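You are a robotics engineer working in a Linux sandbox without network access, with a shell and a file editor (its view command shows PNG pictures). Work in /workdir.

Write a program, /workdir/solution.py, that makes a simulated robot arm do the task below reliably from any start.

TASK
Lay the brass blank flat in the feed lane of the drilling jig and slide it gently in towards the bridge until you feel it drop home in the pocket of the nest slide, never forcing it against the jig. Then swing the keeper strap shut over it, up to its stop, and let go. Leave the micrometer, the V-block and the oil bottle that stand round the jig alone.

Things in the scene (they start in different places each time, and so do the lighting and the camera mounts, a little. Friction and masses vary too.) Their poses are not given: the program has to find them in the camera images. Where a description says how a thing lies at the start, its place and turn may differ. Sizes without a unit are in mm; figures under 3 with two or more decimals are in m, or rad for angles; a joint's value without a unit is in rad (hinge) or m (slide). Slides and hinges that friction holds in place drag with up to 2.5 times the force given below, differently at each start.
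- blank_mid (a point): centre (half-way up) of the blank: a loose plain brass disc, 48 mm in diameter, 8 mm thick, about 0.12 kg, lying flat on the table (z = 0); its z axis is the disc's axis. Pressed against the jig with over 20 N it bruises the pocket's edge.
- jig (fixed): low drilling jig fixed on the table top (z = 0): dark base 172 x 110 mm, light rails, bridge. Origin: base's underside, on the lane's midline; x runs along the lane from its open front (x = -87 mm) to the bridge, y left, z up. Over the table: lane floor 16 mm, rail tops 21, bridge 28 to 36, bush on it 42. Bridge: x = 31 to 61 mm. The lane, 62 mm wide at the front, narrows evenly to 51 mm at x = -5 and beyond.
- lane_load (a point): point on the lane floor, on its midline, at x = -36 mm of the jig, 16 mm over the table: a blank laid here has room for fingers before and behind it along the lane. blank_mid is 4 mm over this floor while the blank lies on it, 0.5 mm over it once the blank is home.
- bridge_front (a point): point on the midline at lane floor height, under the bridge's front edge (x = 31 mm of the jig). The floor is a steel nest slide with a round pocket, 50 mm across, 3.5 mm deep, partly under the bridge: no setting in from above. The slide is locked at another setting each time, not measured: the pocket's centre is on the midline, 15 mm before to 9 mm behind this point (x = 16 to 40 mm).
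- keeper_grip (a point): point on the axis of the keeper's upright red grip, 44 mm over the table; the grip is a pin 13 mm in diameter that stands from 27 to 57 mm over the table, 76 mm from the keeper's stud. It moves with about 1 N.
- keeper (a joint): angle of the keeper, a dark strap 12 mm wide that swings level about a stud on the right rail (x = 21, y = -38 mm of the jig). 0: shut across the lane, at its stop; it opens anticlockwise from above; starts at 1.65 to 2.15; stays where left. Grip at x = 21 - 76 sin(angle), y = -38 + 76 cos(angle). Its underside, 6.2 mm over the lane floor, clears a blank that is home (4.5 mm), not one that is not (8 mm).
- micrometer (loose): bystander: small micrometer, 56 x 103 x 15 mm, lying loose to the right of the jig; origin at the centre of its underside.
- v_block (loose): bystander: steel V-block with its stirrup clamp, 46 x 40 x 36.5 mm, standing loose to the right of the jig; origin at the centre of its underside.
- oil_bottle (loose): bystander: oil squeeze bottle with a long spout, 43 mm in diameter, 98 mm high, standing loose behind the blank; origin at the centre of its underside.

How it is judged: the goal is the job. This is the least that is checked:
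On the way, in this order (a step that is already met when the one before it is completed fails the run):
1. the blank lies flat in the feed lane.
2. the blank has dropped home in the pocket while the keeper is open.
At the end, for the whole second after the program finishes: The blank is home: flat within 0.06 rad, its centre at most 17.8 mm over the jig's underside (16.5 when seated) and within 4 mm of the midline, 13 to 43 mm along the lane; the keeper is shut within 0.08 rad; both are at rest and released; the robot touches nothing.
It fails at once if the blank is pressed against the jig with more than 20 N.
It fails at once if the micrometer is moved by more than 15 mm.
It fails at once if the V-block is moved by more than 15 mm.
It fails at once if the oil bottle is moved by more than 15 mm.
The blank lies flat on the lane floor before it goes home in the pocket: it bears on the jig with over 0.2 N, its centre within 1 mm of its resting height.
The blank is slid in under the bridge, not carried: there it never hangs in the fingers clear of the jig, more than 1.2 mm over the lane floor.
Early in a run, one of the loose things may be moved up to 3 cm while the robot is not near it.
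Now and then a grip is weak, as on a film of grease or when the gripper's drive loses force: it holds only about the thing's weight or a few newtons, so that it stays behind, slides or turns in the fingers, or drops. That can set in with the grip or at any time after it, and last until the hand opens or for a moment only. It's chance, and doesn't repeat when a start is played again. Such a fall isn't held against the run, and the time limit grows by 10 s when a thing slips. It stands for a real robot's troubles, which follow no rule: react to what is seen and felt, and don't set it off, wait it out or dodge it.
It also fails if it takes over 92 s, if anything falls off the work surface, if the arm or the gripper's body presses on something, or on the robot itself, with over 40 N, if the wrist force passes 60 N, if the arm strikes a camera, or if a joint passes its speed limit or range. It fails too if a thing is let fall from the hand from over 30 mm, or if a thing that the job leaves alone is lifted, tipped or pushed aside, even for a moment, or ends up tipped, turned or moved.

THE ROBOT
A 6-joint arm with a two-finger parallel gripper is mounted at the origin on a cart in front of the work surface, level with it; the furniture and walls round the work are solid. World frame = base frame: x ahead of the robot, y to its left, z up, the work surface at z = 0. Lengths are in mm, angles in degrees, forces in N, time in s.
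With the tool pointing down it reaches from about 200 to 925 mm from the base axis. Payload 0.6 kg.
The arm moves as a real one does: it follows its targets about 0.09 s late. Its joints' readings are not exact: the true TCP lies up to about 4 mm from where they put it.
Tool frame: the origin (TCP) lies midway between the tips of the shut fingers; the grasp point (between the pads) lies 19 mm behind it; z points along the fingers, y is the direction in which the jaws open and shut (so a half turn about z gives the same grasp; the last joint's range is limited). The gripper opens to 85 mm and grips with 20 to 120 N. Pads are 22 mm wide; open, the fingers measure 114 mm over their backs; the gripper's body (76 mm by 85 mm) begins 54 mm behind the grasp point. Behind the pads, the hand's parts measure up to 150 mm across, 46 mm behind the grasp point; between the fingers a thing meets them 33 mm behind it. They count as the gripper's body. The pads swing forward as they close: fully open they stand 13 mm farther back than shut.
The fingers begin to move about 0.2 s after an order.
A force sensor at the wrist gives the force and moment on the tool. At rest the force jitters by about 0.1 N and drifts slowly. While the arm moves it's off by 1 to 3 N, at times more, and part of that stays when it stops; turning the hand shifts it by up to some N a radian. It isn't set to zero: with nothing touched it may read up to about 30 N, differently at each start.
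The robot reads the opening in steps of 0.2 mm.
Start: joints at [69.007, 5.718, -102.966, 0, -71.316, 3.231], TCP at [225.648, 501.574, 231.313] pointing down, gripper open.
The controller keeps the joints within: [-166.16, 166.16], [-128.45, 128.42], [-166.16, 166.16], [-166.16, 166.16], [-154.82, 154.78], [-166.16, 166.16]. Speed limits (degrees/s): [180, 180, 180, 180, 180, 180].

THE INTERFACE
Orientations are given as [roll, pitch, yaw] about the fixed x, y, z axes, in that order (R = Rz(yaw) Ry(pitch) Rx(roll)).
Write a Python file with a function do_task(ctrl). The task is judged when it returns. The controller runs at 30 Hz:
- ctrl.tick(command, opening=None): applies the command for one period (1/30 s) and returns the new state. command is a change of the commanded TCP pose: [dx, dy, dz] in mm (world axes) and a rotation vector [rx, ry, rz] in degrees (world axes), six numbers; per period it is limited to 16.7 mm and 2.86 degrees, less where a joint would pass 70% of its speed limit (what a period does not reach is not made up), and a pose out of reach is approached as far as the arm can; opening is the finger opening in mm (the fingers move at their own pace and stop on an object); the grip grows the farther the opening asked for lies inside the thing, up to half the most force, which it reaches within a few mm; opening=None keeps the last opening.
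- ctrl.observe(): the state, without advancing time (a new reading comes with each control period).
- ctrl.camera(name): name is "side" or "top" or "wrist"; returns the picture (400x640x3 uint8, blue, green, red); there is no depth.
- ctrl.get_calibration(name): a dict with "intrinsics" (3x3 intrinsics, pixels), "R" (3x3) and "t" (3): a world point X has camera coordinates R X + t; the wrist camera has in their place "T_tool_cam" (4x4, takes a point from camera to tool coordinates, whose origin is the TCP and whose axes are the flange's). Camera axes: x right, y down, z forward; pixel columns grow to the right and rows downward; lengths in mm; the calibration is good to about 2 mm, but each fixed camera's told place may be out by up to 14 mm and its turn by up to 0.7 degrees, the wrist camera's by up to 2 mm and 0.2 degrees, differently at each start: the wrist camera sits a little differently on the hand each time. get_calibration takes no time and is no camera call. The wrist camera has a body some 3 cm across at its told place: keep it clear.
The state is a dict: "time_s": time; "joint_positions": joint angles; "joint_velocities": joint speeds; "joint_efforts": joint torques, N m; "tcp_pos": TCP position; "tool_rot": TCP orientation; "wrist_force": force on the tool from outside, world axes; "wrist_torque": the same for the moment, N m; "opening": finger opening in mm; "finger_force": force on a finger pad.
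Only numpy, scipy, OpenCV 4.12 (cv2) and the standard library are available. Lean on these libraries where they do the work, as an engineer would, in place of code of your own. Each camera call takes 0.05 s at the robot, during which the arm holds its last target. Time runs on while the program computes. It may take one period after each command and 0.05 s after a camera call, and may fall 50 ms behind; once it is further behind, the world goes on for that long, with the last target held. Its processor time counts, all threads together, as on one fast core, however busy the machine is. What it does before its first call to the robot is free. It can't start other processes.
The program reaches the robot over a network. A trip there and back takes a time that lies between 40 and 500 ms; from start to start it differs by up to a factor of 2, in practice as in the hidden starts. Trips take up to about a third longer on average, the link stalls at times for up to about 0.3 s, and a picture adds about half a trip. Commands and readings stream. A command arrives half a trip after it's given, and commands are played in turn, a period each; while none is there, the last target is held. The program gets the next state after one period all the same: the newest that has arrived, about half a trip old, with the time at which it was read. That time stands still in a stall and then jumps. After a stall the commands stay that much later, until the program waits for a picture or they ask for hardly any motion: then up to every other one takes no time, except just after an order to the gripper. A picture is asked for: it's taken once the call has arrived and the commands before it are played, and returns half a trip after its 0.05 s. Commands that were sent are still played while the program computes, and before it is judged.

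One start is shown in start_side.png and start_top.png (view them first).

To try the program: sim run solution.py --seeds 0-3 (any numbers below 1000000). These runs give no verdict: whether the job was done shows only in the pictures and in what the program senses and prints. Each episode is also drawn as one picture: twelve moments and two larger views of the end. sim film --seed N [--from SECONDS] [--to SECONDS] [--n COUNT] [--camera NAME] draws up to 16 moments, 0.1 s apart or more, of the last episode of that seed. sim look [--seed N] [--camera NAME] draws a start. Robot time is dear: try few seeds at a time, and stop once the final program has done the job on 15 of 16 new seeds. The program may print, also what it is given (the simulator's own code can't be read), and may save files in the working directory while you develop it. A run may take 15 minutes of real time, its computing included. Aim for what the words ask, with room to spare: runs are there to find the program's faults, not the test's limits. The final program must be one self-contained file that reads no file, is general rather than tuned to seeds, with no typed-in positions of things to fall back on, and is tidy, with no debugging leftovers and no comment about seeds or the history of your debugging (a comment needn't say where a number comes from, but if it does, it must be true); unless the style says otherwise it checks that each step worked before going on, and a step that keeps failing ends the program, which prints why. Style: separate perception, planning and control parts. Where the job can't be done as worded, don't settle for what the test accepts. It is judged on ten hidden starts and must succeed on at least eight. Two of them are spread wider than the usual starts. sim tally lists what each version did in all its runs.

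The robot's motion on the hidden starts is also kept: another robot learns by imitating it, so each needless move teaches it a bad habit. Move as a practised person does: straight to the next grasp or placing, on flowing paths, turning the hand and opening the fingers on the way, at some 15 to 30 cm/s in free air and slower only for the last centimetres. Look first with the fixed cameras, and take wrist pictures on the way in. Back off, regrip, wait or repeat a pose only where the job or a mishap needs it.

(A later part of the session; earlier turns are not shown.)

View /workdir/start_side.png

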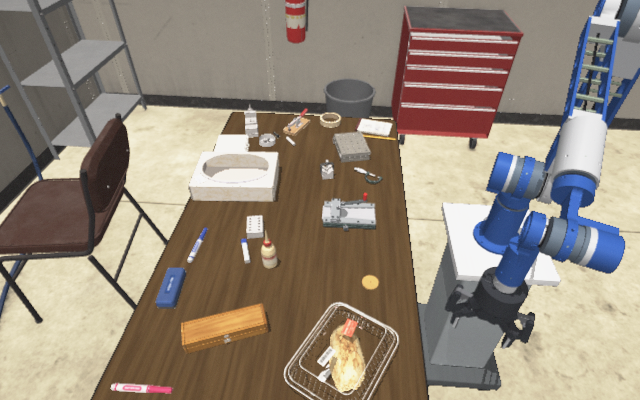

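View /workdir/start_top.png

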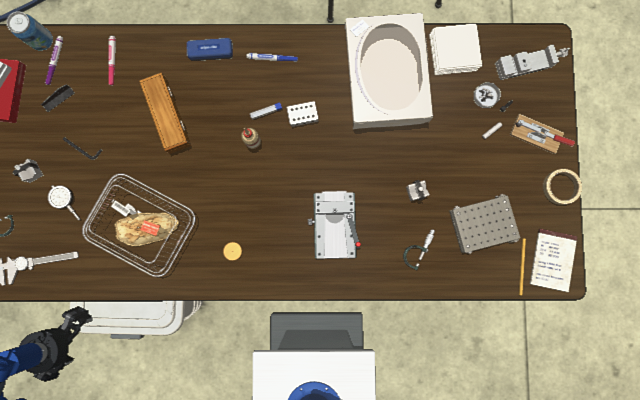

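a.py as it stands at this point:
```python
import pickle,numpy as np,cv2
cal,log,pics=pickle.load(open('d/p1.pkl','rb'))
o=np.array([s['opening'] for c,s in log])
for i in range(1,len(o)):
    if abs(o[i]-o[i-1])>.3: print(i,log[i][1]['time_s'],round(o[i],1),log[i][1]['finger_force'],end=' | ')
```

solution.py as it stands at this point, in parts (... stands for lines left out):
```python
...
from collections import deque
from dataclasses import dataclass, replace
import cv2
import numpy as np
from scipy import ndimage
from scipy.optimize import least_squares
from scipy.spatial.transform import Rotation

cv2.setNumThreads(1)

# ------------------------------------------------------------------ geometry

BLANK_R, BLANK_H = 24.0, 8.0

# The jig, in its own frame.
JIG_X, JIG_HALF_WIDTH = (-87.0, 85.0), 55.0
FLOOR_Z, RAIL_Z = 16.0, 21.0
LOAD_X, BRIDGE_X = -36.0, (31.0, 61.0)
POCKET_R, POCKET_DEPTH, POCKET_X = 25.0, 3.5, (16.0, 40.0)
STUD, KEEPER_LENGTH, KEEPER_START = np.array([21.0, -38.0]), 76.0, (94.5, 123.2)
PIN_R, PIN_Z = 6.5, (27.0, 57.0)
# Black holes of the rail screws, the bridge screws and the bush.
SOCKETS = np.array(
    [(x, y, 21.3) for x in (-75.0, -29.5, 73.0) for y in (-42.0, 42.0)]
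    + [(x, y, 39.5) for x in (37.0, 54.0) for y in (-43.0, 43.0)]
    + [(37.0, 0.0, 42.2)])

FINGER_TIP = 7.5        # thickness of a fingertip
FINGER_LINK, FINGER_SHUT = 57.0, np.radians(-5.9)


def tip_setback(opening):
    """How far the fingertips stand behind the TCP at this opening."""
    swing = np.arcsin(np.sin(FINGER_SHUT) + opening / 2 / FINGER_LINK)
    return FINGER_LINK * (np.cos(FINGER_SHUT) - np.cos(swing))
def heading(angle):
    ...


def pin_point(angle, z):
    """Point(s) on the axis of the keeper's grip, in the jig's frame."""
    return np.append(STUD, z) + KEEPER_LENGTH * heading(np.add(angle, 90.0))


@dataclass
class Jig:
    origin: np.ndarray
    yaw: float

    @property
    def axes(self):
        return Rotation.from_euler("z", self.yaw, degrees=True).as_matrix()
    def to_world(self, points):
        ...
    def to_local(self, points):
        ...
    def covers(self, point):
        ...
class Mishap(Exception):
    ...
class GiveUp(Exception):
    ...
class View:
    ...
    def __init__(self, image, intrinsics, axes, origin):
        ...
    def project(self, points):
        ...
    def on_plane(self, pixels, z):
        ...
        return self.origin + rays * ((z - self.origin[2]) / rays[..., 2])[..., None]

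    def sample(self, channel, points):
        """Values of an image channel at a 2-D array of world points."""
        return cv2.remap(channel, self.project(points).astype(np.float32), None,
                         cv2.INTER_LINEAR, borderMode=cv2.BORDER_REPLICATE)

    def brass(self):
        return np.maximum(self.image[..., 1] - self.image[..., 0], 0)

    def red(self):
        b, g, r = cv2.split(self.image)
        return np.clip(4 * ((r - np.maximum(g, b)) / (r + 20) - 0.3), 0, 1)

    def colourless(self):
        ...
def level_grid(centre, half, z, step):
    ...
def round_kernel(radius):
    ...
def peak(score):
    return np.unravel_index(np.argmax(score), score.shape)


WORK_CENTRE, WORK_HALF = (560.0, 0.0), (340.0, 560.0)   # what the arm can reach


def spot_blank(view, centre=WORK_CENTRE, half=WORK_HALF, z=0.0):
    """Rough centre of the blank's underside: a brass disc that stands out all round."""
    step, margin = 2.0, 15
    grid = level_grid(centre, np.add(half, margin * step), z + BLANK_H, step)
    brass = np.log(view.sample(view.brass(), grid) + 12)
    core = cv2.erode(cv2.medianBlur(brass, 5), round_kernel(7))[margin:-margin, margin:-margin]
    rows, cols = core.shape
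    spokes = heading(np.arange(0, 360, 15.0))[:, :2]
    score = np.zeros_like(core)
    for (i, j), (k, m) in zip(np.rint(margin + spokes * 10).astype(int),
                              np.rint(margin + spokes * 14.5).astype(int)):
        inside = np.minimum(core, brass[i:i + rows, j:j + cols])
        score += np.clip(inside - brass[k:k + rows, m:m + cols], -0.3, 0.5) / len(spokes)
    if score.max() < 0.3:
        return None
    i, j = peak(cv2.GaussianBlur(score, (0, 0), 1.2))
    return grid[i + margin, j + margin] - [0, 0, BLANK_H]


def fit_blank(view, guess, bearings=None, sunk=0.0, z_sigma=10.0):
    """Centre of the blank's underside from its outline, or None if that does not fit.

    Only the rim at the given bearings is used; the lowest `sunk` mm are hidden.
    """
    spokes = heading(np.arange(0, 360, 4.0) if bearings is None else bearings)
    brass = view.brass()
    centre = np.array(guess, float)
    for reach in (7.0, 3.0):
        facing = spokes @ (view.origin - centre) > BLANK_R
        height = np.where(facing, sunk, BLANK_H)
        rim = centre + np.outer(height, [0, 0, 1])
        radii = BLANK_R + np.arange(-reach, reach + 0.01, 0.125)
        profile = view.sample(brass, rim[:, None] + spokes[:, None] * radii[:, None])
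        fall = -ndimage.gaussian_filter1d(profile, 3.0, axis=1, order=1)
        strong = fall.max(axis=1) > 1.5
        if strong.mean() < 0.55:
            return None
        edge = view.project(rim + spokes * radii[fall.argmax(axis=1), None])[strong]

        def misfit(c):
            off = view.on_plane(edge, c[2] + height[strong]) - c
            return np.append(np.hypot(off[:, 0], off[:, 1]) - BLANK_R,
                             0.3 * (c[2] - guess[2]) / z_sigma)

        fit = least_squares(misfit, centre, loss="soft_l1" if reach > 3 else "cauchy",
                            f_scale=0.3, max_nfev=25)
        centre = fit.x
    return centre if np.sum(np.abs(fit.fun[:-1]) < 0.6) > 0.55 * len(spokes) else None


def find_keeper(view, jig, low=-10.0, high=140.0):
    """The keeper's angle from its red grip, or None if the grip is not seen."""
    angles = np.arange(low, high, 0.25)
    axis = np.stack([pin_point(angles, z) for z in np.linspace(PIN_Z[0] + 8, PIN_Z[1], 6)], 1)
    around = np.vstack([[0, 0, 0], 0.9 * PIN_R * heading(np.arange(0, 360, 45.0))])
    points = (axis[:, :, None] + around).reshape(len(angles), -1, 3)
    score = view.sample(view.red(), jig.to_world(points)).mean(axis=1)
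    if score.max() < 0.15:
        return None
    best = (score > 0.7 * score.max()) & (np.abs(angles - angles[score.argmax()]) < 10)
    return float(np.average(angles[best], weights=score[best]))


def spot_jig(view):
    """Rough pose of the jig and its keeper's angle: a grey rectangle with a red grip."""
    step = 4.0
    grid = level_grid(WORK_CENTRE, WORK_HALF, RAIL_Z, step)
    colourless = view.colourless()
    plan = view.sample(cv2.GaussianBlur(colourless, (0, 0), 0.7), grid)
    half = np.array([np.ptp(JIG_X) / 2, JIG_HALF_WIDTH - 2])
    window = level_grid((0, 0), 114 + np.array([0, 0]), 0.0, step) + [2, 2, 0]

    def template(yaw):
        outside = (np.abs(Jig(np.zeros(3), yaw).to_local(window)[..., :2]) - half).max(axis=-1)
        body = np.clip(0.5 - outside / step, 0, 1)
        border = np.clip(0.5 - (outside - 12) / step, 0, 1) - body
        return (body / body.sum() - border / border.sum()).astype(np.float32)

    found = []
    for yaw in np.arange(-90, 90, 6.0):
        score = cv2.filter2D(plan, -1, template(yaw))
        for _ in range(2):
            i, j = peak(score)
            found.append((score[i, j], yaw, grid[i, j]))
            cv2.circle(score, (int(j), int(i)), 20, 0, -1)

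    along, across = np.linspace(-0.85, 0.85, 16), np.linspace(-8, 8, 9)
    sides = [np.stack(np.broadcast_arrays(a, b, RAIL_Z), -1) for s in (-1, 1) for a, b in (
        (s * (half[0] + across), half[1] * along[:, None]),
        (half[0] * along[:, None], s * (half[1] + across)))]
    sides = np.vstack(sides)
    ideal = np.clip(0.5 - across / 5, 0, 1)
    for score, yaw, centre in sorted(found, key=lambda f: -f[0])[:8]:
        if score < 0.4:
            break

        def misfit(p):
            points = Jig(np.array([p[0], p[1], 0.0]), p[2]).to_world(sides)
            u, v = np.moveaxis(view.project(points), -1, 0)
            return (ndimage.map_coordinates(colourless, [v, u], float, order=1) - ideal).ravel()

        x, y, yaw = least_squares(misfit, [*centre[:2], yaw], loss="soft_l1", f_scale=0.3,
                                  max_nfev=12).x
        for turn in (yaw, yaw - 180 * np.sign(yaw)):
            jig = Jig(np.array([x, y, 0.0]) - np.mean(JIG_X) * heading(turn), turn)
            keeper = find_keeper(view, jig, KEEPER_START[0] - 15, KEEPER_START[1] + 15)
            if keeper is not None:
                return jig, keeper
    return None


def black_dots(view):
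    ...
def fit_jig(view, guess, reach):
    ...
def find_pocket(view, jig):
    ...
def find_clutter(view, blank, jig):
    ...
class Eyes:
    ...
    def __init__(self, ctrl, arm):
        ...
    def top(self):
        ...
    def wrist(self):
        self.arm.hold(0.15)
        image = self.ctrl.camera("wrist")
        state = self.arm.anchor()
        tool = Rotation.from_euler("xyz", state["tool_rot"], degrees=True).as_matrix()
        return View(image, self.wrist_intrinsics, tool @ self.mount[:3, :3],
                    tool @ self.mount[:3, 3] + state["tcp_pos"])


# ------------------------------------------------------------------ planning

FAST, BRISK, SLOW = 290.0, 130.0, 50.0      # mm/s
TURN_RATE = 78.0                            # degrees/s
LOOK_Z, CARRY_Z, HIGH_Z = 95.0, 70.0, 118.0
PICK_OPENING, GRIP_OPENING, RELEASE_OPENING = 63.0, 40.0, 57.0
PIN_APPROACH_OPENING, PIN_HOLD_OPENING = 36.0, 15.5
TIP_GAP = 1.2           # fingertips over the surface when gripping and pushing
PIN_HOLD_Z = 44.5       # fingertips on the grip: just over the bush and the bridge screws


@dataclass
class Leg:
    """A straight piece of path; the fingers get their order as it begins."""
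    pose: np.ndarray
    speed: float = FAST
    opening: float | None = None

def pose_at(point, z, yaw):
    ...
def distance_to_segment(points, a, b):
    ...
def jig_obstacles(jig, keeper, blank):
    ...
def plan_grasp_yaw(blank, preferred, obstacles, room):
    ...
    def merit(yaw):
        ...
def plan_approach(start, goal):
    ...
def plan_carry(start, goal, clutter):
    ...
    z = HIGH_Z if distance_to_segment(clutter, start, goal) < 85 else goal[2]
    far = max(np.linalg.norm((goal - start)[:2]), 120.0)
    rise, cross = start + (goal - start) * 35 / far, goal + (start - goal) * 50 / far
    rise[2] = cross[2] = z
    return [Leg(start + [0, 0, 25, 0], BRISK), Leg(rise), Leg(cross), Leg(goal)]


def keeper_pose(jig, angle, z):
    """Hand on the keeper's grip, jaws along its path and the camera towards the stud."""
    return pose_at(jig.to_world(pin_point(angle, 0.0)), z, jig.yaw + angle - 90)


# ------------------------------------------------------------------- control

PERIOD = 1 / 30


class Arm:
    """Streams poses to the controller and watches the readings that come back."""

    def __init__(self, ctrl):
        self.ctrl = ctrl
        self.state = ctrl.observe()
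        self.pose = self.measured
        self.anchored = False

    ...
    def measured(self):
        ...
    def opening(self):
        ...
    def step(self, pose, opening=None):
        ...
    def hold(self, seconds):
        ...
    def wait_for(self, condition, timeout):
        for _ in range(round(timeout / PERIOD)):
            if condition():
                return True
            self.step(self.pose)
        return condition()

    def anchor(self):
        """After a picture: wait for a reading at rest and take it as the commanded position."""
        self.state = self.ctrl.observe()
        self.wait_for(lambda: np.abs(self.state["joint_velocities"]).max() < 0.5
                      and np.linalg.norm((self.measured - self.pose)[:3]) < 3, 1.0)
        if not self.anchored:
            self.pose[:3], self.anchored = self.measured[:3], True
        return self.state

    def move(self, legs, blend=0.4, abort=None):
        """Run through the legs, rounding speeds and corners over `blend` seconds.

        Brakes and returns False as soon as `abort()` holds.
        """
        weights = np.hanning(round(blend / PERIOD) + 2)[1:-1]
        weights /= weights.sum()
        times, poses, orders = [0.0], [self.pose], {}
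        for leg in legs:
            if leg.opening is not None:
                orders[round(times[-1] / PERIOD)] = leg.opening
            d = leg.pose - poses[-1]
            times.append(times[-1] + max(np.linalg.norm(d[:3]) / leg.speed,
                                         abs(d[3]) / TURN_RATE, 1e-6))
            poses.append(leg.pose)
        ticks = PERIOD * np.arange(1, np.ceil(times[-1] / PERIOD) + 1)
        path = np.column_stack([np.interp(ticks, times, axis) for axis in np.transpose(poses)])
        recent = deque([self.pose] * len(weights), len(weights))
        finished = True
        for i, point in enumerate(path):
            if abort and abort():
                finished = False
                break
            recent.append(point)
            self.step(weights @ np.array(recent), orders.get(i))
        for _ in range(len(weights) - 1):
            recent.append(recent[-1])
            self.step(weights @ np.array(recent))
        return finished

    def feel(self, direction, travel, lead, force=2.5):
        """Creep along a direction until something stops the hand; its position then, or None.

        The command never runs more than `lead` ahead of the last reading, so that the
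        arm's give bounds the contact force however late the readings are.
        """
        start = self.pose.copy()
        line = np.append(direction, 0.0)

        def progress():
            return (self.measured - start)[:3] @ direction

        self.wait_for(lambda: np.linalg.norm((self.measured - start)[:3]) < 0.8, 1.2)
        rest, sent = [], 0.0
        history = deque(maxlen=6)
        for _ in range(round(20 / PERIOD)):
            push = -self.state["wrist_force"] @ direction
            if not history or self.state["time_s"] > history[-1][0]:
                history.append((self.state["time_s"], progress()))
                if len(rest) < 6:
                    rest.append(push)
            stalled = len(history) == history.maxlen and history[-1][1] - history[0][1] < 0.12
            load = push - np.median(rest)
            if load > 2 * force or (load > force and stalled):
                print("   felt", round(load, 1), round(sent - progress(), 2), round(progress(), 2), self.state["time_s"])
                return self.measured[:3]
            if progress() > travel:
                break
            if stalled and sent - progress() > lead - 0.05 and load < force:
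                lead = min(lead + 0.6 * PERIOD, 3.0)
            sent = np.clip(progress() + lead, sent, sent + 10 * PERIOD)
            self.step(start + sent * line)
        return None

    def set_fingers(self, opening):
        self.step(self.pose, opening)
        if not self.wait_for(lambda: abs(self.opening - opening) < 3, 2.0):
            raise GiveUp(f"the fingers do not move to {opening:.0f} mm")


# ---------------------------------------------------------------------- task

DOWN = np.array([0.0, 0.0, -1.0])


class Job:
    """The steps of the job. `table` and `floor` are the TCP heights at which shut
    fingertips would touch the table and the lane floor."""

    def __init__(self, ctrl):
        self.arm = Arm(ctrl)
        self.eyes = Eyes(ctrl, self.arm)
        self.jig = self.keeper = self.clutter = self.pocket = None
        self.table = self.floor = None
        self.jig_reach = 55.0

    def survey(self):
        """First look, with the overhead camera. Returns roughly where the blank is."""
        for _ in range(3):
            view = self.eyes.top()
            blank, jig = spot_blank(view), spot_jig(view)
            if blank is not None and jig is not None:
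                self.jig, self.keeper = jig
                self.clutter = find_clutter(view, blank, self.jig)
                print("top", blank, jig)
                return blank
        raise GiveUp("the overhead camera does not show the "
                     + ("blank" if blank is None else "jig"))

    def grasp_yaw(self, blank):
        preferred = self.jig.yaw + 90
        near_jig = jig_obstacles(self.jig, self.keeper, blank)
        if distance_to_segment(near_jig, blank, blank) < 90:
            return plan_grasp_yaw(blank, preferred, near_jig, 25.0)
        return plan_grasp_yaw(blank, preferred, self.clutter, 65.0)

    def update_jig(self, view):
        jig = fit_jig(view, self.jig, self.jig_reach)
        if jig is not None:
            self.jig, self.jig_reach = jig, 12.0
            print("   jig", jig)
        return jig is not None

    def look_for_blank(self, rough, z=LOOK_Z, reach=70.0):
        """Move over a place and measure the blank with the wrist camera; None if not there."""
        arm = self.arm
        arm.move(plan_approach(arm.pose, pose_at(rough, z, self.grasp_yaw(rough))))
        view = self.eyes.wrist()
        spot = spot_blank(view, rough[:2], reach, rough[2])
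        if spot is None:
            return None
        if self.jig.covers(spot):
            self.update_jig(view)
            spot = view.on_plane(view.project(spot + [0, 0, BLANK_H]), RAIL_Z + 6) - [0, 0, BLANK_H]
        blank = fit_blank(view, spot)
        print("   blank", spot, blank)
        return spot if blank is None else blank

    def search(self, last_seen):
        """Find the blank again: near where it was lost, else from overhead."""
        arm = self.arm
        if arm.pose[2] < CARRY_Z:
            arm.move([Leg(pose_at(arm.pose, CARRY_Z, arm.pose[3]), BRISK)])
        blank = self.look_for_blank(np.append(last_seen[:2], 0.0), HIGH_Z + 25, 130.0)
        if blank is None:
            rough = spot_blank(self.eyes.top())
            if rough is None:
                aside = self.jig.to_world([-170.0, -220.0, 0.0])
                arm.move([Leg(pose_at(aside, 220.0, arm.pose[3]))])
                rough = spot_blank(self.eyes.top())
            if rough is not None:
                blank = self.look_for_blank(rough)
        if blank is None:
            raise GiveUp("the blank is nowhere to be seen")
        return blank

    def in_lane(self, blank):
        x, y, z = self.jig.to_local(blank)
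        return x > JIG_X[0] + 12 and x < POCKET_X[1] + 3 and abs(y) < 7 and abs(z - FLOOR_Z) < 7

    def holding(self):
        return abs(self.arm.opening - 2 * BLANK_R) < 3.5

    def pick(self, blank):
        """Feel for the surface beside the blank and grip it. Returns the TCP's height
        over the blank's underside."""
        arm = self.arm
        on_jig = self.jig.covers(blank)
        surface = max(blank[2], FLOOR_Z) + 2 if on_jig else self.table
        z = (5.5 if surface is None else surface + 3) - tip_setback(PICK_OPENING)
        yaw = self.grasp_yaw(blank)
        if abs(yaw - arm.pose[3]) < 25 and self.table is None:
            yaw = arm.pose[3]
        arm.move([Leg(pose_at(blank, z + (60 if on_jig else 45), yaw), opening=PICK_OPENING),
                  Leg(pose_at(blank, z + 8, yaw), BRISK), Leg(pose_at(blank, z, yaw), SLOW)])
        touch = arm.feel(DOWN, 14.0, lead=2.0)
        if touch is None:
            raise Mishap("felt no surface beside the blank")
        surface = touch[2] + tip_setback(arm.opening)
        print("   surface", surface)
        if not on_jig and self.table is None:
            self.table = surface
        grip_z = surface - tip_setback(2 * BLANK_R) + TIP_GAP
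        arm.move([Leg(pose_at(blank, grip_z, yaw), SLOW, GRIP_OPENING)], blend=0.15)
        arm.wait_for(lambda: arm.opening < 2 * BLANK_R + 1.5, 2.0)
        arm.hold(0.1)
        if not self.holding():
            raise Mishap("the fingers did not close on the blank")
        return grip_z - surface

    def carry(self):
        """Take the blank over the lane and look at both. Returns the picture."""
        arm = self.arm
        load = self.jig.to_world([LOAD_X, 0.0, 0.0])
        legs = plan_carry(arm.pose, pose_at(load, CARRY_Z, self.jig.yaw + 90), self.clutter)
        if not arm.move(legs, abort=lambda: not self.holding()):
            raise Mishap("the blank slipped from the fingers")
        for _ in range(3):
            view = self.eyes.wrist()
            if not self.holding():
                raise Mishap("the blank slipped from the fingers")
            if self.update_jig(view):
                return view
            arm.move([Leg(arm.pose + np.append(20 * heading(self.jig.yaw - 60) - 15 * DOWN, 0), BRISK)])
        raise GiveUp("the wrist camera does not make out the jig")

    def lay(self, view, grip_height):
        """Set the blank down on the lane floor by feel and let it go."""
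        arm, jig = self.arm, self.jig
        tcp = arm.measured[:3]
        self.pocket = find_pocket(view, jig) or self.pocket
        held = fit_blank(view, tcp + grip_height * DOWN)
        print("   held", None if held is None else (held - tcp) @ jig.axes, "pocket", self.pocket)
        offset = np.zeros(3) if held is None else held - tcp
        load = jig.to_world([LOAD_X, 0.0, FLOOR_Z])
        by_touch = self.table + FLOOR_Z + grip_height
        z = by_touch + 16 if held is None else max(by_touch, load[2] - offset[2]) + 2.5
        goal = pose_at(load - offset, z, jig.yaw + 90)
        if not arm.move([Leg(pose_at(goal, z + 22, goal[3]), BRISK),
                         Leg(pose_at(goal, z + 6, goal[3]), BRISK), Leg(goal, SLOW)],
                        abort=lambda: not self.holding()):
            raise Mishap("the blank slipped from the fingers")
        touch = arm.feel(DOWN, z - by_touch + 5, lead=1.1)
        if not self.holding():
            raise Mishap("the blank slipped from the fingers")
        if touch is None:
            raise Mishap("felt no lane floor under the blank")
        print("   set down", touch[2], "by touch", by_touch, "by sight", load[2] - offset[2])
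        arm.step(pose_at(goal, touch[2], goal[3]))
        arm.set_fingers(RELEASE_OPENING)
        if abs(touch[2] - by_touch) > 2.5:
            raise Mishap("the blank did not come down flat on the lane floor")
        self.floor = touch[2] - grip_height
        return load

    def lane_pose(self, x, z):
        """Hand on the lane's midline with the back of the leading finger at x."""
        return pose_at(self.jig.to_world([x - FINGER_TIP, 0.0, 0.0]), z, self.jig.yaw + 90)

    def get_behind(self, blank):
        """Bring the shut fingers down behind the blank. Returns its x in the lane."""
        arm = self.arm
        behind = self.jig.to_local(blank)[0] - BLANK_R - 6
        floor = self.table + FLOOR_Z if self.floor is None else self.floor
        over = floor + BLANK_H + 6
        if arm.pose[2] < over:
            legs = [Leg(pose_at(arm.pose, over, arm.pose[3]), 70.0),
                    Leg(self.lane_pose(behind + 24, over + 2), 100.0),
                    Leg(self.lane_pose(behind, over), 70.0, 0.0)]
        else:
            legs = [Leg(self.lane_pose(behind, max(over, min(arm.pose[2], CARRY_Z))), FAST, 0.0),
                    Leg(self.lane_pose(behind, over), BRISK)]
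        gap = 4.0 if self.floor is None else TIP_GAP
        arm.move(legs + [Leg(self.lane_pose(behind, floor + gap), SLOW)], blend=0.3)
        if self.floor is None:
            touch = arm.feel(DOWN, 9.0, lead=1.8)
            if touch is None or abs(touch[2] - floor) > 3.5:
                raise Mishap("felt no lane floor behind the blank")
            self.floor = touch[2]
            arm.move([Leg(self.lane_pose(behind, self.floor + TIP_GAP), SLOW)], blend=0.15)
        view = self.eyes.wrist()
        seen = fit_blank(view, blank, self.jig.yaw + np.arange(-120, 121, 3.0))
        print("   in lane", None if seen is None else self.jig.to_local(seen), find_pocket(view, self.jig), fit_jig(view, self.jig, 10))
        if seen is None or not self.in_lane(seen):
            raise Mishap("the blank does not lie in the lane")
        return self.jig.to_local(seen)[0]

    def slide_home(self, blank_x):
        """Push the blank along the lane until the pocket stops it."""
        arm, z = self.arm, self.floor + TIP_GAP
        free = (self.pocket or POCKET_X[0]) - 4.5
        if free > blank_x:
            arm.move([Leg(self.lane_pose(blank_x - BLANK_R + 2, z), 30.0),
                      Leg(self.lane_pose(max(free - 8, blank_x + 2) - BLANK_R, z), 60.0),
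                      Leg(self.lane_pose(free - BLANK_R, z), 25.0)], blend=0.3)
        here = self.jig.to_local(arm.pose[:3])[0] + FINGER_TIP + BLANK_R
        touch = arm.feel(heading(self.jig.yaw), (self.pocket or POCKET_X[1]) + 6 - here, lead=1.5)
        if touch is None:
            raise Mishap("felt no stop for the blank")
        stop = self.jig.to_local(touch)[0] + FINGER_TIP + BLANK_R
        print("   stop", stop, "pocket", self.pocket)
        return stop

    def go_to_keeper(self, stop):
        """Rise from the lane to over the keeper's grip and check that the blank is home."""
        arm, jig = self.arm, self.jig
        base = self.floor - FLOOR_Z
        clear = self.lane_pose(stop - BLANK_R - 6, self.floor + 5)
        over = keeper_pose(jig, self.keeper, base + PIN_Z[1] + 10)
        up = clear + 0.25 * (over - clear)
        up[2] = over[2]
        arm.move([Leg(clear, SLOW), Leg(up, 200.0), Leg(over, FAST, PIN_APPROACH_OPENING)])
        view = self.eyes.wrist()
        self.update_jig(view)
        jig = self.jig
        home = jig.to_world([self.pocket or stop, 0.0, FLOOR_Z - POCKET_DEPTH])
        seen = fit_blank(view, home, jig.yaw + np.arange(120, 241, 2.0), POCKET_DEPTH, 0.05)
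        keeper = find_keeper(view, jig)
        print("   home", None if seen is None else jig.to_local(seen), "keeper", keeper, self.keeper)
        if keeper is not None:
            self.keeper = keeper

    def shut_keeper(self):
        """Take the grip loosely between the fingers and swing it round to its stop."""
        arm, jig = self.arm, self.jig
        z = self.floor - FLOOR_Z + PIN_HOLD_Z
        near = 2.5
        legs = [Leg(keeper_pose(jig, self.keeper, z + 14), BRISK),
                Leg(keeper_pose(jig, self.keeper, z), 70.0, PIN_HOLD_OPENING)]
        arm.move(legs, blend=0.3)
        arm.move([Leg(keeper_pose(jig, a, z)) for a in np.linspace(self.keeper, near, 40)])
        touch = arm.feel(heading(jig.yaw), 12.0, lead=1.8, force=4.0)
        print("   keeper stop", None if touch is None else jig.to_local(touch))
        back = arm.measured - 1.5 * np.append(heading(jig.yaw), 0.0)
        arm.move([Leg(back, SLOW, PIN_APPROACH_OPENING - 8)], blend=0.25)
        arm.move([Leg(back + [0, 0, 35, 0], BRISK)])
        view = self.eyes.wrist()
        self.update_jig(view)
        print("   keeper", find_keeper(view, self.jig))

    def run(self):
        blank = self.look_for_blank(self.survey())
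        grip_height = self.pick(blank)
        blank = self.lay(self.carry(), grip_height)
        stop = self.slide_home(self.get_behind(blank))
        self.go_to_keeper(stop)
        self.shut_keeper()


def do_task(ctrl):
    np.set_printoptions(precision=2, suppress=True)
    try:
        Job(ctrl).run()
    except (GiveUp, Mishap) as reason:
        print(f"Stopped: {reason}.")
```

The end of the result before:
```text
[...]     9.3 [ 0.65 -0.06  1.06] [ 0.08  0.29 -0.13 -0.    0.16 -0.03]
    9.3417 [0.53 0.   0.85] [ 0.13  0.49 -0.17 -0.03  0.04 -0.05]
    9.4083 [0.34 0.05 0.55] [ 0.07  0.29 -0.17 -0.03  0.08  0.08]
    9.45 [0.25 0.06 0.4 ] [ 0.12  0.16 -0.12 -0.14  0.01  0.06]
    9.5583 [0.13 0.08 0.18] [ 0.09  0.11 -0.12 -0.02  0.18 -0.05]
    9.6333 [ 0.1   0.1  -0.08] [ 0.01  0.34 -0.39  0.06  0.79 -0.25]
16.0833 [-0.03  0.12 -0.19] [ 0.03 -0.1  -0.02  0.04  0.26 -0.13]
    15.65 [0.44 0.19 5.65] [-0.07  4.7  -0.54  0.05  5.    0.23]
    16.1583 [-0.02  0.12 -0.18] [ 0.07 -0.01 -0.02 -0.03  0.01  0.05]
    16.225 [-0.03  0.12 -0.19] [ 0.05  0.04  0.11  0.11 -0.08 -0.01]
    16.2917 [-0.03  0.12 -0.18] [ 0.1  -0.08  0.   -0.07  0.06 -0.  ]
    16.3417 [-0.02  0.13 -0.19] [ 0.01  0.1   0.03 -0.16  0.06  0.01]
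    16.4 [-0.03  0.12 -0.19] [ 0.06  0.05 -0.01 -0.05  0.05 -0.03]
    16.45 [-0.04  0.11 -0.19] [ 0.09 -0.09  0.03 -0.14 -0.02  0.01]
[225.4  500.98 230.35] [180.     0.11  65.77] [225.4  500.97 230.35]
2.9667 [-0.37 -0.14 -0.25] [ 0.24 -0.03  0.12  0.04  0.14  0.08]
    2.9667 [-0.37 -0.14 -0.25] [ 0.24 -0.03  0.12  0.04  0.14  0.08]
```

```bash
cd /workdir; python3 - <<'E'
s=open('solution.py').read()
def rep(a,b):
    global s
    assert s.count(a)==1,(s.count(a),a)
    s=s.replace(a,b)
rep("BLANK_R, BLANK_H = 24.0, 8.0","BLANK_R, BLANK_H, BLANK_CHAMFER = 24.0, 8.0, 0.6")
a=s.index("# Black holes");b=s.index("FINGER_LINK, FINGER_SHUT =")
s=s[:a]+'''# Black holes of the rail screws, the bridge screws, the bush and the stud.
SOCKETS = np.array(
    [(x, y, 21.3) for x in (-76.0, -30.0, 74.0) for y in (-42.5, 42.5)]
    + [(x, y, 39.7) for x in (37.5, 54.5) for y in (-43.5, 43.5)]
    + [(37.0, 0.0, 42.3), (*STUD, 31.0)])

FINGER_TIP = 6.5        # thickness of a fingertip
'''+s[b:]
rep('''    def brass(self):
        return np.maximum(self.image[..., 1] - self.image[..., 0], 0)
''','''    def bright(self):
        """Sets the blank off from the dark table, even where it is overexposed."""
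        return self.image[..., 1].copy()

    def yellow(self):
        """Sets the blank off from the grey jig."""
        return np.maximum(self.image[..., 1] - self.image[..., 0], 0)

    def brass(self):
        return np.minimum(self.bright(), 4 * self.yellow())
''')
rep("def spot_blank(view, centre=","def spot_blank(view, channel, centre=")
rep("np.log(view.sample(view.brass(), grid) + 12)","np.log(view.sample(channel, grid) + 25)")
rep("def fit_blank(view, guess,","def fit_blank(view, channel, guess,")
rep("    brass = view.brass()\n","    channel = 16 * np.sqrt(channel + 20)\n")
rep("np.where(facing, sunk, BLANK_H)","np.where(facing, max(sunk, BLANK_CHAMFER), BLANK_H - BLANK_CHAMFER)")
rep("view.sample(brass, rim","view.sample(channel, rim")
rep("fall.max(axis=1) > 1.5","fall.max(axis=1) > 1.2")
rep("level_grid((0, 0), 114 + np.array([0, 0]), 0.0, step) + [2, 2, 0]","level_grid((2, 2), 114, 0.0, step)")
rep('''        self.arm.hold(0.15)
        image = self.ctrl.camera("wrist")
        state = self.arm.anchor()
''','''        self.arm.hold(0.2)
        image = self.ctrl.camera("wrist")
        state = self.arm.reading_at_rest()
''')
rep('''                    tool @ self.mount[:3, 3] + state["tcp_pos"])
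''','''                    tool @ self.mount[:3, 3] + state["tcp_pos"])

    def correct_mount(self, view, error):
        """Take out an error of the wrist camera's place along the jaws, in `view` too."""
        self.mount[1, 3] -= error
        view.origin = view.origin - error * heading(self.arm.pose[3] - 90)
''')
a=s.index("FAST, BRISK, SLOW");b=s.index("@dataclass\nclass Leg")
s=s[:a]+'''FAST, BRISK, SLOW = 290.0, 140.0, 50.0      # mm/s
TURN_RATE = 80.0                            # degrees/s
LOOK_Z, CARRY_Z, HIGH_Z = 95.0, 70.0, 118.0
PICK_OPENING, GRIP_OPENING, RELEASE_OPENING = 63.0, 36.0, 57.0
HELD_OPENING = 45.0     # the pads give a little on the blank
PIN_APPROACH_OPENING, PIN_HOLD_OPENING, PIN_RELEASE_OPENING = 34.0, 15.5, 28.0
GRIP_GAP, PUSH_GAP = 1.5, 1.8       # fingertips over the surface under the blank
PIN_HOLD_Z = 44.5       # fingertips on the grip: just over the bush and the bridge screws


'''+s[b:]
a=s.index("def keeper_pose");b=s.index("# ------------------------------------------------------------------- control")
s=s[:a]+'''def pusher_pose(jig, blank_x, z):
    """Shut fingers on the lane's midline, against a blank whose centre is at blank_x."""
    return pose_at(jig.to_world([blank_x - BLANK_R - FINGER_TIP, 0.0, 0.0]), z, jig.yaw + 90)


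def pushed_to(jig, tcp):
    """Inverse of pusher_pose: where along the lane the blank's centre is."""
    return jig.to_local(tcp[:3])[0] + FINGER_TIP + BLANK_R


def plan_get_behind(start, jig, blank_x, floor, gap):
    """Over the blank, shutting the fingers on the way, and down behind it."""
    behind, over = blank_x - 7, floor + BLANK_H + 6
    if start[2] < over:
        legs = [Leg(pose_at(start, over, start[3]), 80.0),
                Leg(pusher_pose(jig, behind + 30, over + 1), 100.0),
                Leg(pusher_pose(jig, behind, over), 70.0, 0.0)]
    else:
        legs = [Leg(pusher_pose(jig, behind, CARRY_Z), FAST, 0.0),
                Leg(pusher_pose(jig, behind, over), BRISK)]
    return legs + [Leg(pusher_pose(jig, behind, floor + gap), SLOW)]


def plan_push(jig, blank_x, end_x, z):
    """Meet the blank softly, run it along the lane and slow down at the end."""
    meet = min(blank_x + 2, end_x)
    return [Leg(pusher_pose(jig, meet, z), 30.0),
            Leg(pusher_pose(jig, max(end_x - 8, meet), z), 65.0),
            Leg(pusher_pose(jig, end_x, z), 25.0)]


def keeper_pose(jig, angle, z):
    """Hand on the keeper's grip, jaws along its path and the camera towards the stud."""
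    return pose_at(jig.to_world(pin_point(angle, 0.0)), z, jig.yaw + angle - 90)


def plan_to_keeper(start, jig, angle, z):
    """Out of the lane to over the keeper's grip, with the pocket in the camera's view."""
    clear = start + np.append(jig.axes @ [-5.0, 0.0, 4.0], 0.0)
    over = keeper_pose(jig, angle, z)
    over[:3] += 14 * heading(over[3])
    up = clear + 0.25 * (over - clear)
    up[2] = z
    return [Leg(clear, SLOW), Leg(up, 200.0), Leg(over, FAST, PIN_APPROACH_OPENING)]


'''+s[b:]
rep("PERIOD = 1 / 30\n","PERIOD = 1 / 30\nSTART_SAG = np.array([0.25, 0.6, 0.95, 0.0])    # commanded pose less the first reading\n")
rep("        self.pose = self.measured\n        self.anchored = False\n","        self.pose = self.measured + START_SAG\n")
a=s.index("    def anchor(self)");b=s.index("    def move(self")
s=s[:a]+'''    def reading_at_rest(self):
        self.state = self.ctrl.observe()
        self.wait_for(lambda: np.abs(self.state["joint_velocities"]).max() < 1.5
                      and np.abs(self.measured - self.pose).max() < 3, 1.0)
        return self.state

    def bump_guard(self, force=15.0):
        """A test, to be called each period, for a sudden change of the wrist force."""
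        recent = deque(maxlen=9)

        def bumped():
            recent.append(self.state["wrist_force"])
            return np.linalg.norm(recent[-1] - recent[0]) > force
        return bumped

'''+s[b:]
a=s.index("    def feel(self");
s=s[:a]+'''    def feel(self, direction, travel, lead, force=2.5):
        """Creep along a direction until something stops the hand; its position then, or None.

        The command never runs more than `lead` ahead of the last reading, so that the
        arm's give bounds the contact force however late the readings are.
        """
        start, line = self.pose.copy(), np.append(direction, 0.0)
        speed, longest_lead = lead / 0.4, lead + 0.8
        sent, free, history = 0.0, [], deque(maxlen=5)
        for _ in range(round((4 + travel) / PERIOD)):
            progress = (self.measured - start) @ line
            push = -self.state["wrist_force"] @ direction
            if progress > travel:
                break
            if progress > -1.5 and (not history or self.state["time_s"] > history[-1][0]):
                history.append((self.state["time_s"], progress))
                if len(free) < 7:
                    free.append(push)
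                load = push - np.median(free)
                stalled = len(history) == history.maxlen and progress - history[0][1] < 0.15
                if len(free) == 7 and load > (force if stalled else 2 * force):
                    return self.measured[:3]
                if stalled and sent - progress > lead - 0.05:     # held by the joints' friction
                    lead = min(lead + 0.5 * PERIOD, longest_lead)
            sent = np.clip(progress + lead, sent, sent + speed * PERIOD)
            self.step(start + sent * line)
        return None

    def set_fingers(self, opening):
        self.step(self.pose, opening)
        if not self.wait_for(lambda: abs(self.opening - opening) < 6, 3.0):
            raise GiveUp(f"the fingers do not move to {opening:.0f} mm")


# ---------------------------------------------------------------------- task

DOWN = np.array([0.0, 0.0, -1.0])
TRIES = 4


class Job:
    """The steps of the job. A blank's position is the centre of its underside."""

    def __init__(self, ctrl):
        self.arm = Arm(ctrl)
        self.eyes = Eyes(ctrl, self.arm)
        self.jig = self.keeper = self.clutter = self.pocket = None
        self.jig_doubt = 55.0       # how far the jig may be from where it is thought to be
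        self.table = None           # TCP height at which shut fingertips touch the table
        self.floor = None           # the same for the lane floor
        self.last_seen = None       # where to look first for a lost blank

    # -- finding things

    def survey(self):
        """First look, with the overhead camera. Returns roughly where the blank is."""
        for _ in range(TRIES):
            view = self.eyes.top()
            blank, jig = spot_blank(view, view.brass()), spot_jig(view)
            if blank is not None and jig is not None:
                self.jig, self.keeper = jig
                self.clutter = find_clutter(view, blank, self.jig)
                self.last_seen = blank
                return blank
        raise GiveUp(f"the overhead camera does not show the {'jig' if jig is None else 'blank'}")

    def measure_jig(self, view):
        """Update the jig and its pocket from a wrist picture; False if it is not made out."""
        jig = fit_jig(view, self.jig, self.jig_doubt)
        if jig is not None:
            self.jig, self.jig_doubt = jig, 12.0
            self.pocket = find_pocket(view, jig) or self.pocket
        return jig is not None

    def look_for_blank(self, rough, z, reach, yaw):
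        """Move over a place and measure the blank with the wrist camera; None if not there."""
        self.arm.move(plan_approach(self.arm.pose, pose_at(rough, z, yaw)), blend=0.5)
        view = self.eyes.wrist()
        unconfirmed = None
        for channel in (view.brass(), view.bright()):
            spot = spot_blank(view, channel, rough[:2], reach)
            if spot is None:
                continue
            raised = view.on_plane(view.project(spot - BLANK_H * DOWN), RAIL_Z + 6) + BLANK_H * DOWN
            if self.jig.covers(raised):
                self.measure_jig(view)
                spot = raised
            for rim in (view.yellow(),) if spot is raised else (view.bright(), view.yellow()):
                blank = fit_blank(view, rim, spot)
                if blank is not None:
                    return blank
            if unconfirmed is None:
                unconfirmed = spot
        return unconfirmed

    def search(self):
        """Find the blank again: near where it was last, else from overhead."""
        arm, yaw = self.arm, self.jig.yaw + 90
        if arm.pose[2] < CARRY_Z:
            arm.move([Leg(pose_at(arm.pose, CARRY_Z, arm.pose[3]), BRISK, PICK_OPENING)])
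        blank = self.look_for_blank(self.last_seen - 20 * heading(arm.pose[3]), HIGH_Z, 130.0,
                                    arm.pose[3])
        if blank is not None:
            return blank
        for step_aside in (False, True):
            if step_aside:
                arm.move([Leg(pose_at(self.jig.origin + [-150, -250, 0], 220.0, yaw))])
            view = self.eyes.top()
            rough = spot_blank(view, view.brass())
            if rough is not None:
                blank = self.look_for_blank(rough, HIGH_Z, 70.0, self.grasp_yaw(rough))
                if blank is not None:
                    return blank
        raise GiveUp("the blank is nowhere to be seen")

    def in_lane(self, blank):
        """Whether the blank lies between the rails, with floor behind it for the fingers."""
        x, y, z = self.jig.to_local(blank)
        return LOAD_X - 9 < x < POCKET_X[1] + 3 and abs(y) < 4.5 and abs(z - FLOOR_Z) < 7

    # -- bringing the blank to the lane

    def grasp_yaw(self, blank):
        near_jig = jig_obstacles(self.jig, self.keeper, blank)
        if self.jig.covers(blank) or distance_to_segment(near_jig, blank, blank) < 80:
            return plan_grasp_yaw(blank, self.jig.yaw + 90, near_jig, 18.0)
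        return plan_grasp_yaw(blank, self.jig.yaw + 90, self.clutter, 65.0)

    def slipped(self):
        """Whether the fingers have shut past the blank; notes where it last was."""
        if self.arm.opening < (GRIP_OPENING + HELD_OPENING) / 2:
            return True
        self.last_seen = self.arm.measured[:3]
        return False

    def check_grip(self):
        if self.slipped():
            raise Mishap("the blank slipped from the fingers")

    def pick(self, blank, yaw):
        """Feel for the surface beside the blank and grip it just over that.

        Returns the TCP's height over the blank's underside.
        """
        arm = self.arm
        self.last_seen = blank
        on_jig = self.jig.covers(blank)
        z = (5.0 if self.table is None else self.table + 3) - tip_setback(PICK_OPENING)
        if on_jig:
            z += max(self.jig.to_local(blank)[2], RAIL_Z)
        legs = [Leg(pose_at(blank, CARRY_Z, yaw), FAST, PICK_OPENING),
                Leg(pose_at(blank, z + 7, yaw), BRISK), Leg(pose_at(blank, z, yaw), SLOW)]
        touch = arm.feel(DOWN, 14.0, lead=2.0) if arm.move(legs, abort=arm.bump_guard()) else None
        if touch is None:
            raise Mishap("the fingers did not come down beside the blank")
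        surface = touch[2] + tip_setback(arm.opening)
        if not on_jig and (self.table is None or surface < self.table + 3):
            self.table = surface
        grip_z = surface - tip_setback(HELD_OPENING) + GRIP_GAP
        arm.move([Leg(pose_at(blank, grip_z, yaw), 100.0, GRIP_OPENING)], blend=0.1)
        shut = arm.wait_for(lambda: arm.opening < 2 * BLANK_R + 1, 2.0)
        arm.hold(0.13)
        if not shut or self.slipped():
            raise Mishap("the fingers did not get hold of the blank")
        return arm.measured[2] - surface

    def carry(self):
        """Take the blank over the lane and measure the jig. Returns the picture."""
        arm = self.arm
        over = pose_at(self.jig.to_world([LOAD_X, 0.0, 0.0]), CARRY_Z, self.jig.yaw + 90)
        legs = plan_carry(arm.pose, over, self.clutter)
        for _ in range(TRIES):
            arm.move(legs, blend=0.45, abort=self.slipped)
            self.check_grip()
            view = self.eyes.wrist()
            self.check_grip()
            if self.measure_jig(view):
                return view
            legs = [Leg(arm.pose + np.append(self.jig.axes @ [8.0, -15.0, 12.0], 0.0), BRISK)]
        raise GiveUp("the wrist camera does not make out the jig")

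    def lay(self, view, grip_height):
        """Set the blank down on the lane floor by feel and let it go. Returns its place."""
        arm = self.arm
        tcp, jaws = arm.measured[:3], heading(arm.pose[3] - 90)
        held = fit_blank(view, view.yellow(), tcp + grip_height * DOWN)
        if held is None:
            held = fit_blank(view, view.brass(), tcp + grip_height * DOWN)
        offset = np.zeros(3) if held is None else held - tcp
        error = offset @ jaws           # the jaws centre the blank, so this is the camera's
        if held is not None and abs(error) < 4:
            self.eyes.correct_mount(view, error)
            self.jig.origin = self.jig.origin - error * jaws
        jig, offset = self.jig, offset - error * jaws
        load = jig.to_world([LOAD_X, 0.0, FLOOR_Z])
        expected = self.table + FLOOR_Z + grip_height
        # A blank that has shifted in the fingers meets the floor early.
        z = expected + 16 if held is None else max(expected + 1.5, load[2] - offset[2] + 2)
        goal = pose_at(load - offset, z, jig.yaw + 90)
        arm.move([Leg(goal + [0, 0, 24, 0], BRISK), Leg(goal + [0, 0, 6, 0], BRISK),
                  Leg(goal, 35.0)], abort=self.slipped)
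        self.check_grip()
        touch = arm.feel(DOWN, z - expected + 6, lead=1.4)
        self.check_grip()
        if touch is not None:
            arm.step(pose_at(goal, touch[2] - 0.3, goal[3]))
        arm.set_fingers(RELEASE_OPENING)
        if touch is None or touch[2] > expected + 3.5:
            raise Mishap("the blank did not come down flat on the lane floor")
        self.floor = touch[2] - grip_height if abs(touch[2] - expected) < 2 else None
        return load

    # -- sliding it home

    def get_behind(self, blank):
        """Bring the shut fingers down behind the blank, feeling for the floor if need be."""
        arm, x = self.arm, self.jig.to_local(blank)[0]
        if self.floor is not None:
            arm.move(plan_get_behind(arm.pose, self.jig, x, self.floor, PUSH_GAP), blend=0.3)
            return
        expected = self.table + FLOOR_Z
        legs = plan_get_behind(arm.pose, self.jig, x, expected, 3.5)
        touch = arm.feel(DOWN, 8.0, lead=1.8) if arm.move(legs, 0.3, arm.bump_guard()) else None
        if touch is None:
            raise Mishap("felt no lane floor behind the blank")
        self.floor = touch[2]
        arm.move([Leg(pose_at(arm.pose, self.floor + PUSH_GAP, arm.pose[3]), SLOW)], blend=0.15)

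    def check_laid(self, blank):
        """With the fingers behind it, see that the blank lies in the lane. Returns its place."""
        view = self.eyes.wrist()
        self.measure_jig(view)
        guess = self.jig.to_world([*self.jig.to_local(blank)[:2], FLOOR_Z])
        seen = fit_blank(view, view.yellow(), guess, self.jig.yaw + np.arange(-60, 181, 3.0),
                         sunk=2.0, z_sigma=0.3)
        if seen is None or not self.in_lane(seen):
            raise Mishap("the blank does not lie in the lane")
        return seen

    def slide(self, blank):
        """Push the blank along the lane until the pocket stops it.

        Returns how far along the lane it was pushed and whether a stop was felt.
        """
        arm, jig = self.arm, self.jig
        x = jig.to_local(blank)[0]
        free_to = (self.pocket or POCKET_X[0]) - 2.5
        arm.move(plan_push(jig, x, max(free_to, x - 3), self.floor + PUSH_GAP), blend=0.3)
        travel = (self.pocket or POCKET_X[1]) + 6 - pushed_to(jig, arm.pose)
        felt = arm.feel(heading(jig.yaw), travel, lead=1.8) is not None
        return pushed_to(jig, arm.measured), felt

    def inspect(self, pushed):
        """From over the keeper's grip, measure the grip and the blank's x in the lane."""
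        arm = self.arm
        arm.move(plan_to_keeper(arm.pose, self.jig, self.keeper,
                                self.floor - FLOOR_Z + PIN_Z[1] + 10))
        view = self.eyes.wrist()
        jig = fit_jig(view, self.jig, self.jig_doubt) or self.jig
        self.keeper = find_keeper(view, jig) or self.keeper
        for x in (min(pushed, (self.pocket or pushed) + 1), pushed - 6):
            seen = fit_blank(view, view.yellow(), jig.to_world([x, 0.0, FLOOR_Z - POCKET_DEPTH]),
                             jig.yaw + np.arange(125, 236, 2.0), POCKET_DEPTH, z_sigma=0.02)
            if seen is not None:
                return jig.to_local(seen)[0]
        return None

    def seat(self, blank):
        """Slide the blank home, from fingers that stand behind it, and check that it is."""
        for attempt in range(TRIES):
            if attempt:
                print("The blank is not home yet: pushing again.")
                self.floor = None
                self.get_behind(blank)
            pushed, felt = self.slide(blank)
            seen = self.inspect(pushed)
            if seen is None:
                home = felt and abs(pushed - 1 - (self.pocket or pushed)) < 2.5
            elif self.pocket is None:
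                home = felt and seen > POCKET_X[0] - 1.5
            else:
                home = abs(seen - self.pocket) < 2.5 and seen > self.pocket - 1.3
            if home:
                return
            blank = self.jig.to_world([pushed if seen is None else seen, 0.0, FLOOR_Z])
        raise GiveUp("the blank does not drop home in the pocket")

    # -- shutting the keeper

    def swing_keeper(self):
        """Take the grip loosely between the fingers, so that it can slide between the
        pads, swing it round to its stop and let go. Returns whether the stop was felt."""
        arm, jig = self.arm, self.jig
        z = self.floor - FLOOR_Z + PIN_HOLD_Z
        legs = [Leg(keeper_pose(jig, self.keeper, z + 15), BRISK, PIN_APPROACH_OPENING),
                Leg(keeper_pose(jig, self.keeper, z + 9), 80.0),
                Leg(keeper_pose(jig, self.keeper, z), 45.0, PIN_HOLD_OPENING)]
        legs += [Leg(keeper_pose(jig, a, z)) for a in np.linspace(self.keeper, 1.3, 40)]
        swung = arm.move(legs, blend=0.35, abort=arm.bump_guard())
        felt = swung and arm.feel(heading(jig.yaw), 9.0, lead=2.0, force=3.5) is not None
        eased = arm.measured + 1.2 * np.append(heading(arm.pose[3] - 90), 0.0)
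        arm.move([Leg(eased, 8.0, PIN_RELEASE_OPENING), Leg(eased + [0, 0, 2, 0], 20.0),
                  Leg(eased + [0, 0, 36, 0], BRISK)], blend=0.3)
        if not swung:
            raise GiveUp("the keeper ran into something before its stop")
        return felt

    def shut_keeper(self):
        for _ in range(TRIES):
            felt = self.swing_keeper()
            view = self.eyes.wrist()
            angle = find_keeper(view, fit_jig(view, self.jig, self.jig_doubt) or self.jig)
            if felt if angle is None else angle < 2.5:
                return
            print("The keeper is not shut yet: swinging it again.")
            self.keeper = angle or self.keeper
        raise GiveUp("the keeper does not shut")

    # -- the whole job

    def load(self):
        """Get the blank into the lane with the fingers behind it. Returns its place."""
        rough = self.survey()
        yaw = self.grasp_yaw(rough)
        blank = self.look_for_blank(rough, LOOK_Z, 70.0, yaw)
        for _ in range(TRIES + 1):
            try:
                if blank is None:
                    blank = self.search()
                    yaw = self.grasp_yaw(blank)
                if self.in_lane(blank):
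                    self.get_behind(blank)
                else:
                    grip_height = self.pick(blank, yaw)
                    blank = self.lay(self.carry(), grip_height)
                    self.get_behind(blank)
                return self.check_laid(blank)
            except Mishap as mishap:
                print(f"Trying again: {mishap}.")
                blank = self.floor = None
        raise GiveUp("the blank could not be laid in the lane")

    def run(self):
        self.seat(self.load())
        self.shut_keeper()


def do_task(ctrl):
    try:
        Job(ctrl).run()
    except (GiveUp, Mishap) as reason:
        print(f"Stopped: {reason}.")
    else:
        print("Done: the blank is home and the keeper is shut.")
'''
open('solution.py','w').write(s)
E
cat > rec.txt <<'E'

_do = do_task
def do_task(ctrl):
    import pickle, hashlib
    np.set_printoptions(precision=1,suppress=True)
    log=[]; pics=[]; G=globals()
    class C:
        def __getattr__(s,n): return getattr(ctrl,n)
        def tick(s,c,o=None):
            st=ctrl.tick(c,o); log.append((list(c),o,st)); return st
    for name in ("top","wrist"):
        def wrap(f,name=name):
            def g(self,*a):
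                v=f(self,*a); pics.append((name,v.image.astype(np.uint8),v.K,v.axes,v.origin,dict(self.arm.state),len(log))); return v
            return g
        setattr(Eyes,name,wrap(getattr(Eyes,name)))
    def fmt(r):
        if isinstance(r,Jig): return f"J{r.origin},{r.yaw:.1f}"
        if isinstance(r,tuple): return ' '.join(map(fmt,r))
        if isinstance(r,float): return f"{r:.1f}"
        return str(r)
    out=[]
    def tr(f,n):
        def g(*a,**k):
            r=f(*a,**k); out.append(f"{n}={fmt(r)}")
            if n=='feel':
                out.append(f"(t{a[0].state['time_s']:.1f} crept {abs(np.sum([l[0][:3] for l in log[g.i:]],0)@a[1]):.1f})")
            if n in('pick','lay'): out.append(f"table {fmt(a[0].table)} floor {fmt(a[0].floor)}\n ")
            if n in('inspect',): out.append("\n ")
            return r
        def h(*a,**k):
            g.i=len(log); return g(*a,**k)
        return h
    for n in "spot_jig fit_jig fit_blank find_pocket".split(): G[n]=tr(G[n],n)
    for n in "survey pick lay slide inspect".split(): setattr(Job,n,tr(getattr(Job,n),n))
    Arm.feel=tr(Arm.feel,'feel')
    fk=G['find_keeper']; G['find_keeper']=lambda v,j,*a: fk(v,j,*a) if a else tr(fk,'keeper')(v,j)
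    key=hashlib.md5(np.array(ctrl.get_calibration('top')['t']).tobytes()).hexdigest()[:4]
    print('key',key)
    try: _do(C())
    finally:
        print(' '.join(out)); pickle.dump((log,pics),open(f'd/r_{key}.pkl','wb'))
E
cat solution.py rec.txt > dev.py; sim run dev.py --seeds 1-3
```

```text
seed 1: ran (13.16 s, 0.1 s of it while the program computed)
  peaks (forces smoothed over 0.04 s; joint_speed as a share of its limit): {'wrist_N': 14.48, 'joint_speed': 0.3}
  printed:
    key a442
    Stopped: the wrist camera does not make out the jig.
    spot_jig=J[539.1 -82.6   0. ],16.1 107.6 survey=[530. 166.   0.] fit_blank=[537.5 149.2   1.8] feel=[537.6 149.2  -2.8] (t5.2 crept 3.9) pick=-0.7 table 2.9 floor None
      fit_jig=None fit_jig=None fit_jig=None fit_jig=None
seed 2: ran (24.92 s, 0.11 s of it while the program computed)
  peaks (forces smoothed over 0.04 s; joint_speed as a share of its limit): {'wrist_N': 13.5, 'joint_speed': 0.5}
  printed:
    key d1ae
    Done: the blank is home and the keeper is shut.
    spot_jig=J[ 462.3 -134.6    0. ],-14.6 117.2 survey=[458. 226.   0.] fit_blank=[459.6 232.1   1.5] feel=[459.6 232.3  -3.2] (t4.9 crept 3.9) pick=-0.6 table 2.6 floor None
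      fit_jig=J[ 451.  -138.6    1.7],-14.9 find_pocket=30.3 fit_blank=[ 426.5 -125.8   69.4] feel=[ 417.2 -129.    17.5] (t10.5 crept 4.5) lay=[ 417.  -129.5   17.7] table 2.6 floor 18.1
      fit_jig=J[ 451.4 -140.     2.2],-15.0 find_pocket=30.2 fit_blank=[ 417.2 -129.4   18. ] feel=[ 452.2 -140.4   19.7] (t16.3 crept 5.5) slide=31.4 True fit_jig=J[ 451.5 -139.     1.5],-14.9 keeper=115.6 fit_blank=[ 482.  -146.8   14. ] inspect=31.5 
      feel=[ 482.1 -108.9   46.6] (t21.9 crept 4.4) fit_jig=J[ 451.3 -135.9    1.1],-14.9 keeper=-0.1
seed 3: ran (26.1 s, 0.12 s of it while the program computed)
  peaks (forces smoothed over 0.04 s; joint_speed as a share of its limit): {'wrist_N': 20.21, 'joint_speed': 0.5}
  printed:
    key 5857
    Done: the blank is home and the keeper is shut.
    spot_jig=J[465.  -54.5   0. ],1.9 108.2 survey=[374. 222.   0.] fit_blank=[373.6 234.6   1.9] feel=[373.7 234.6  -3.6] (t5.2 crept 4.7) pick=-0.6 table 2.2 floor None
      fit_jig=J[465.1 -41.5   2.9],2.0 find_pocket=18.7 fit_blank=[428.  -55.9  70.6] feel=[430.4 -42.4  17.5] (t11.3 crept 4.7) lay=[430.2 -42.7  18.9] table 2.2 floor 18.1
      fit_jig=J[465.9 -42.2   3. ],2.0 find_pocket=18.3 fit_blank=[430.6 -42.5  18.9] feel=[454.8 -42.7  19.7] (t17.4 crept 5.4) slide=19.4 True fit_jig=J[466.7 -42.1   2.7],2.1 keeper=107.2 fit_blank=[486.  -41.4  15.2] inspect=19.3 
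      feel=[486.1  -3.4  46.7] (t23.0 crept 4.3) fit_jig=J[464.8 -41.6   2.3],2.0 keeper=-0.1
seed 1 drawn, picture: /workdir/pics/film_7_1.png
seed 2 drawn, picture: /workdir/pics/film_7_2.png
seed 3 drawn, picture: /workdir/pics/film_7_3.png
3 run
```

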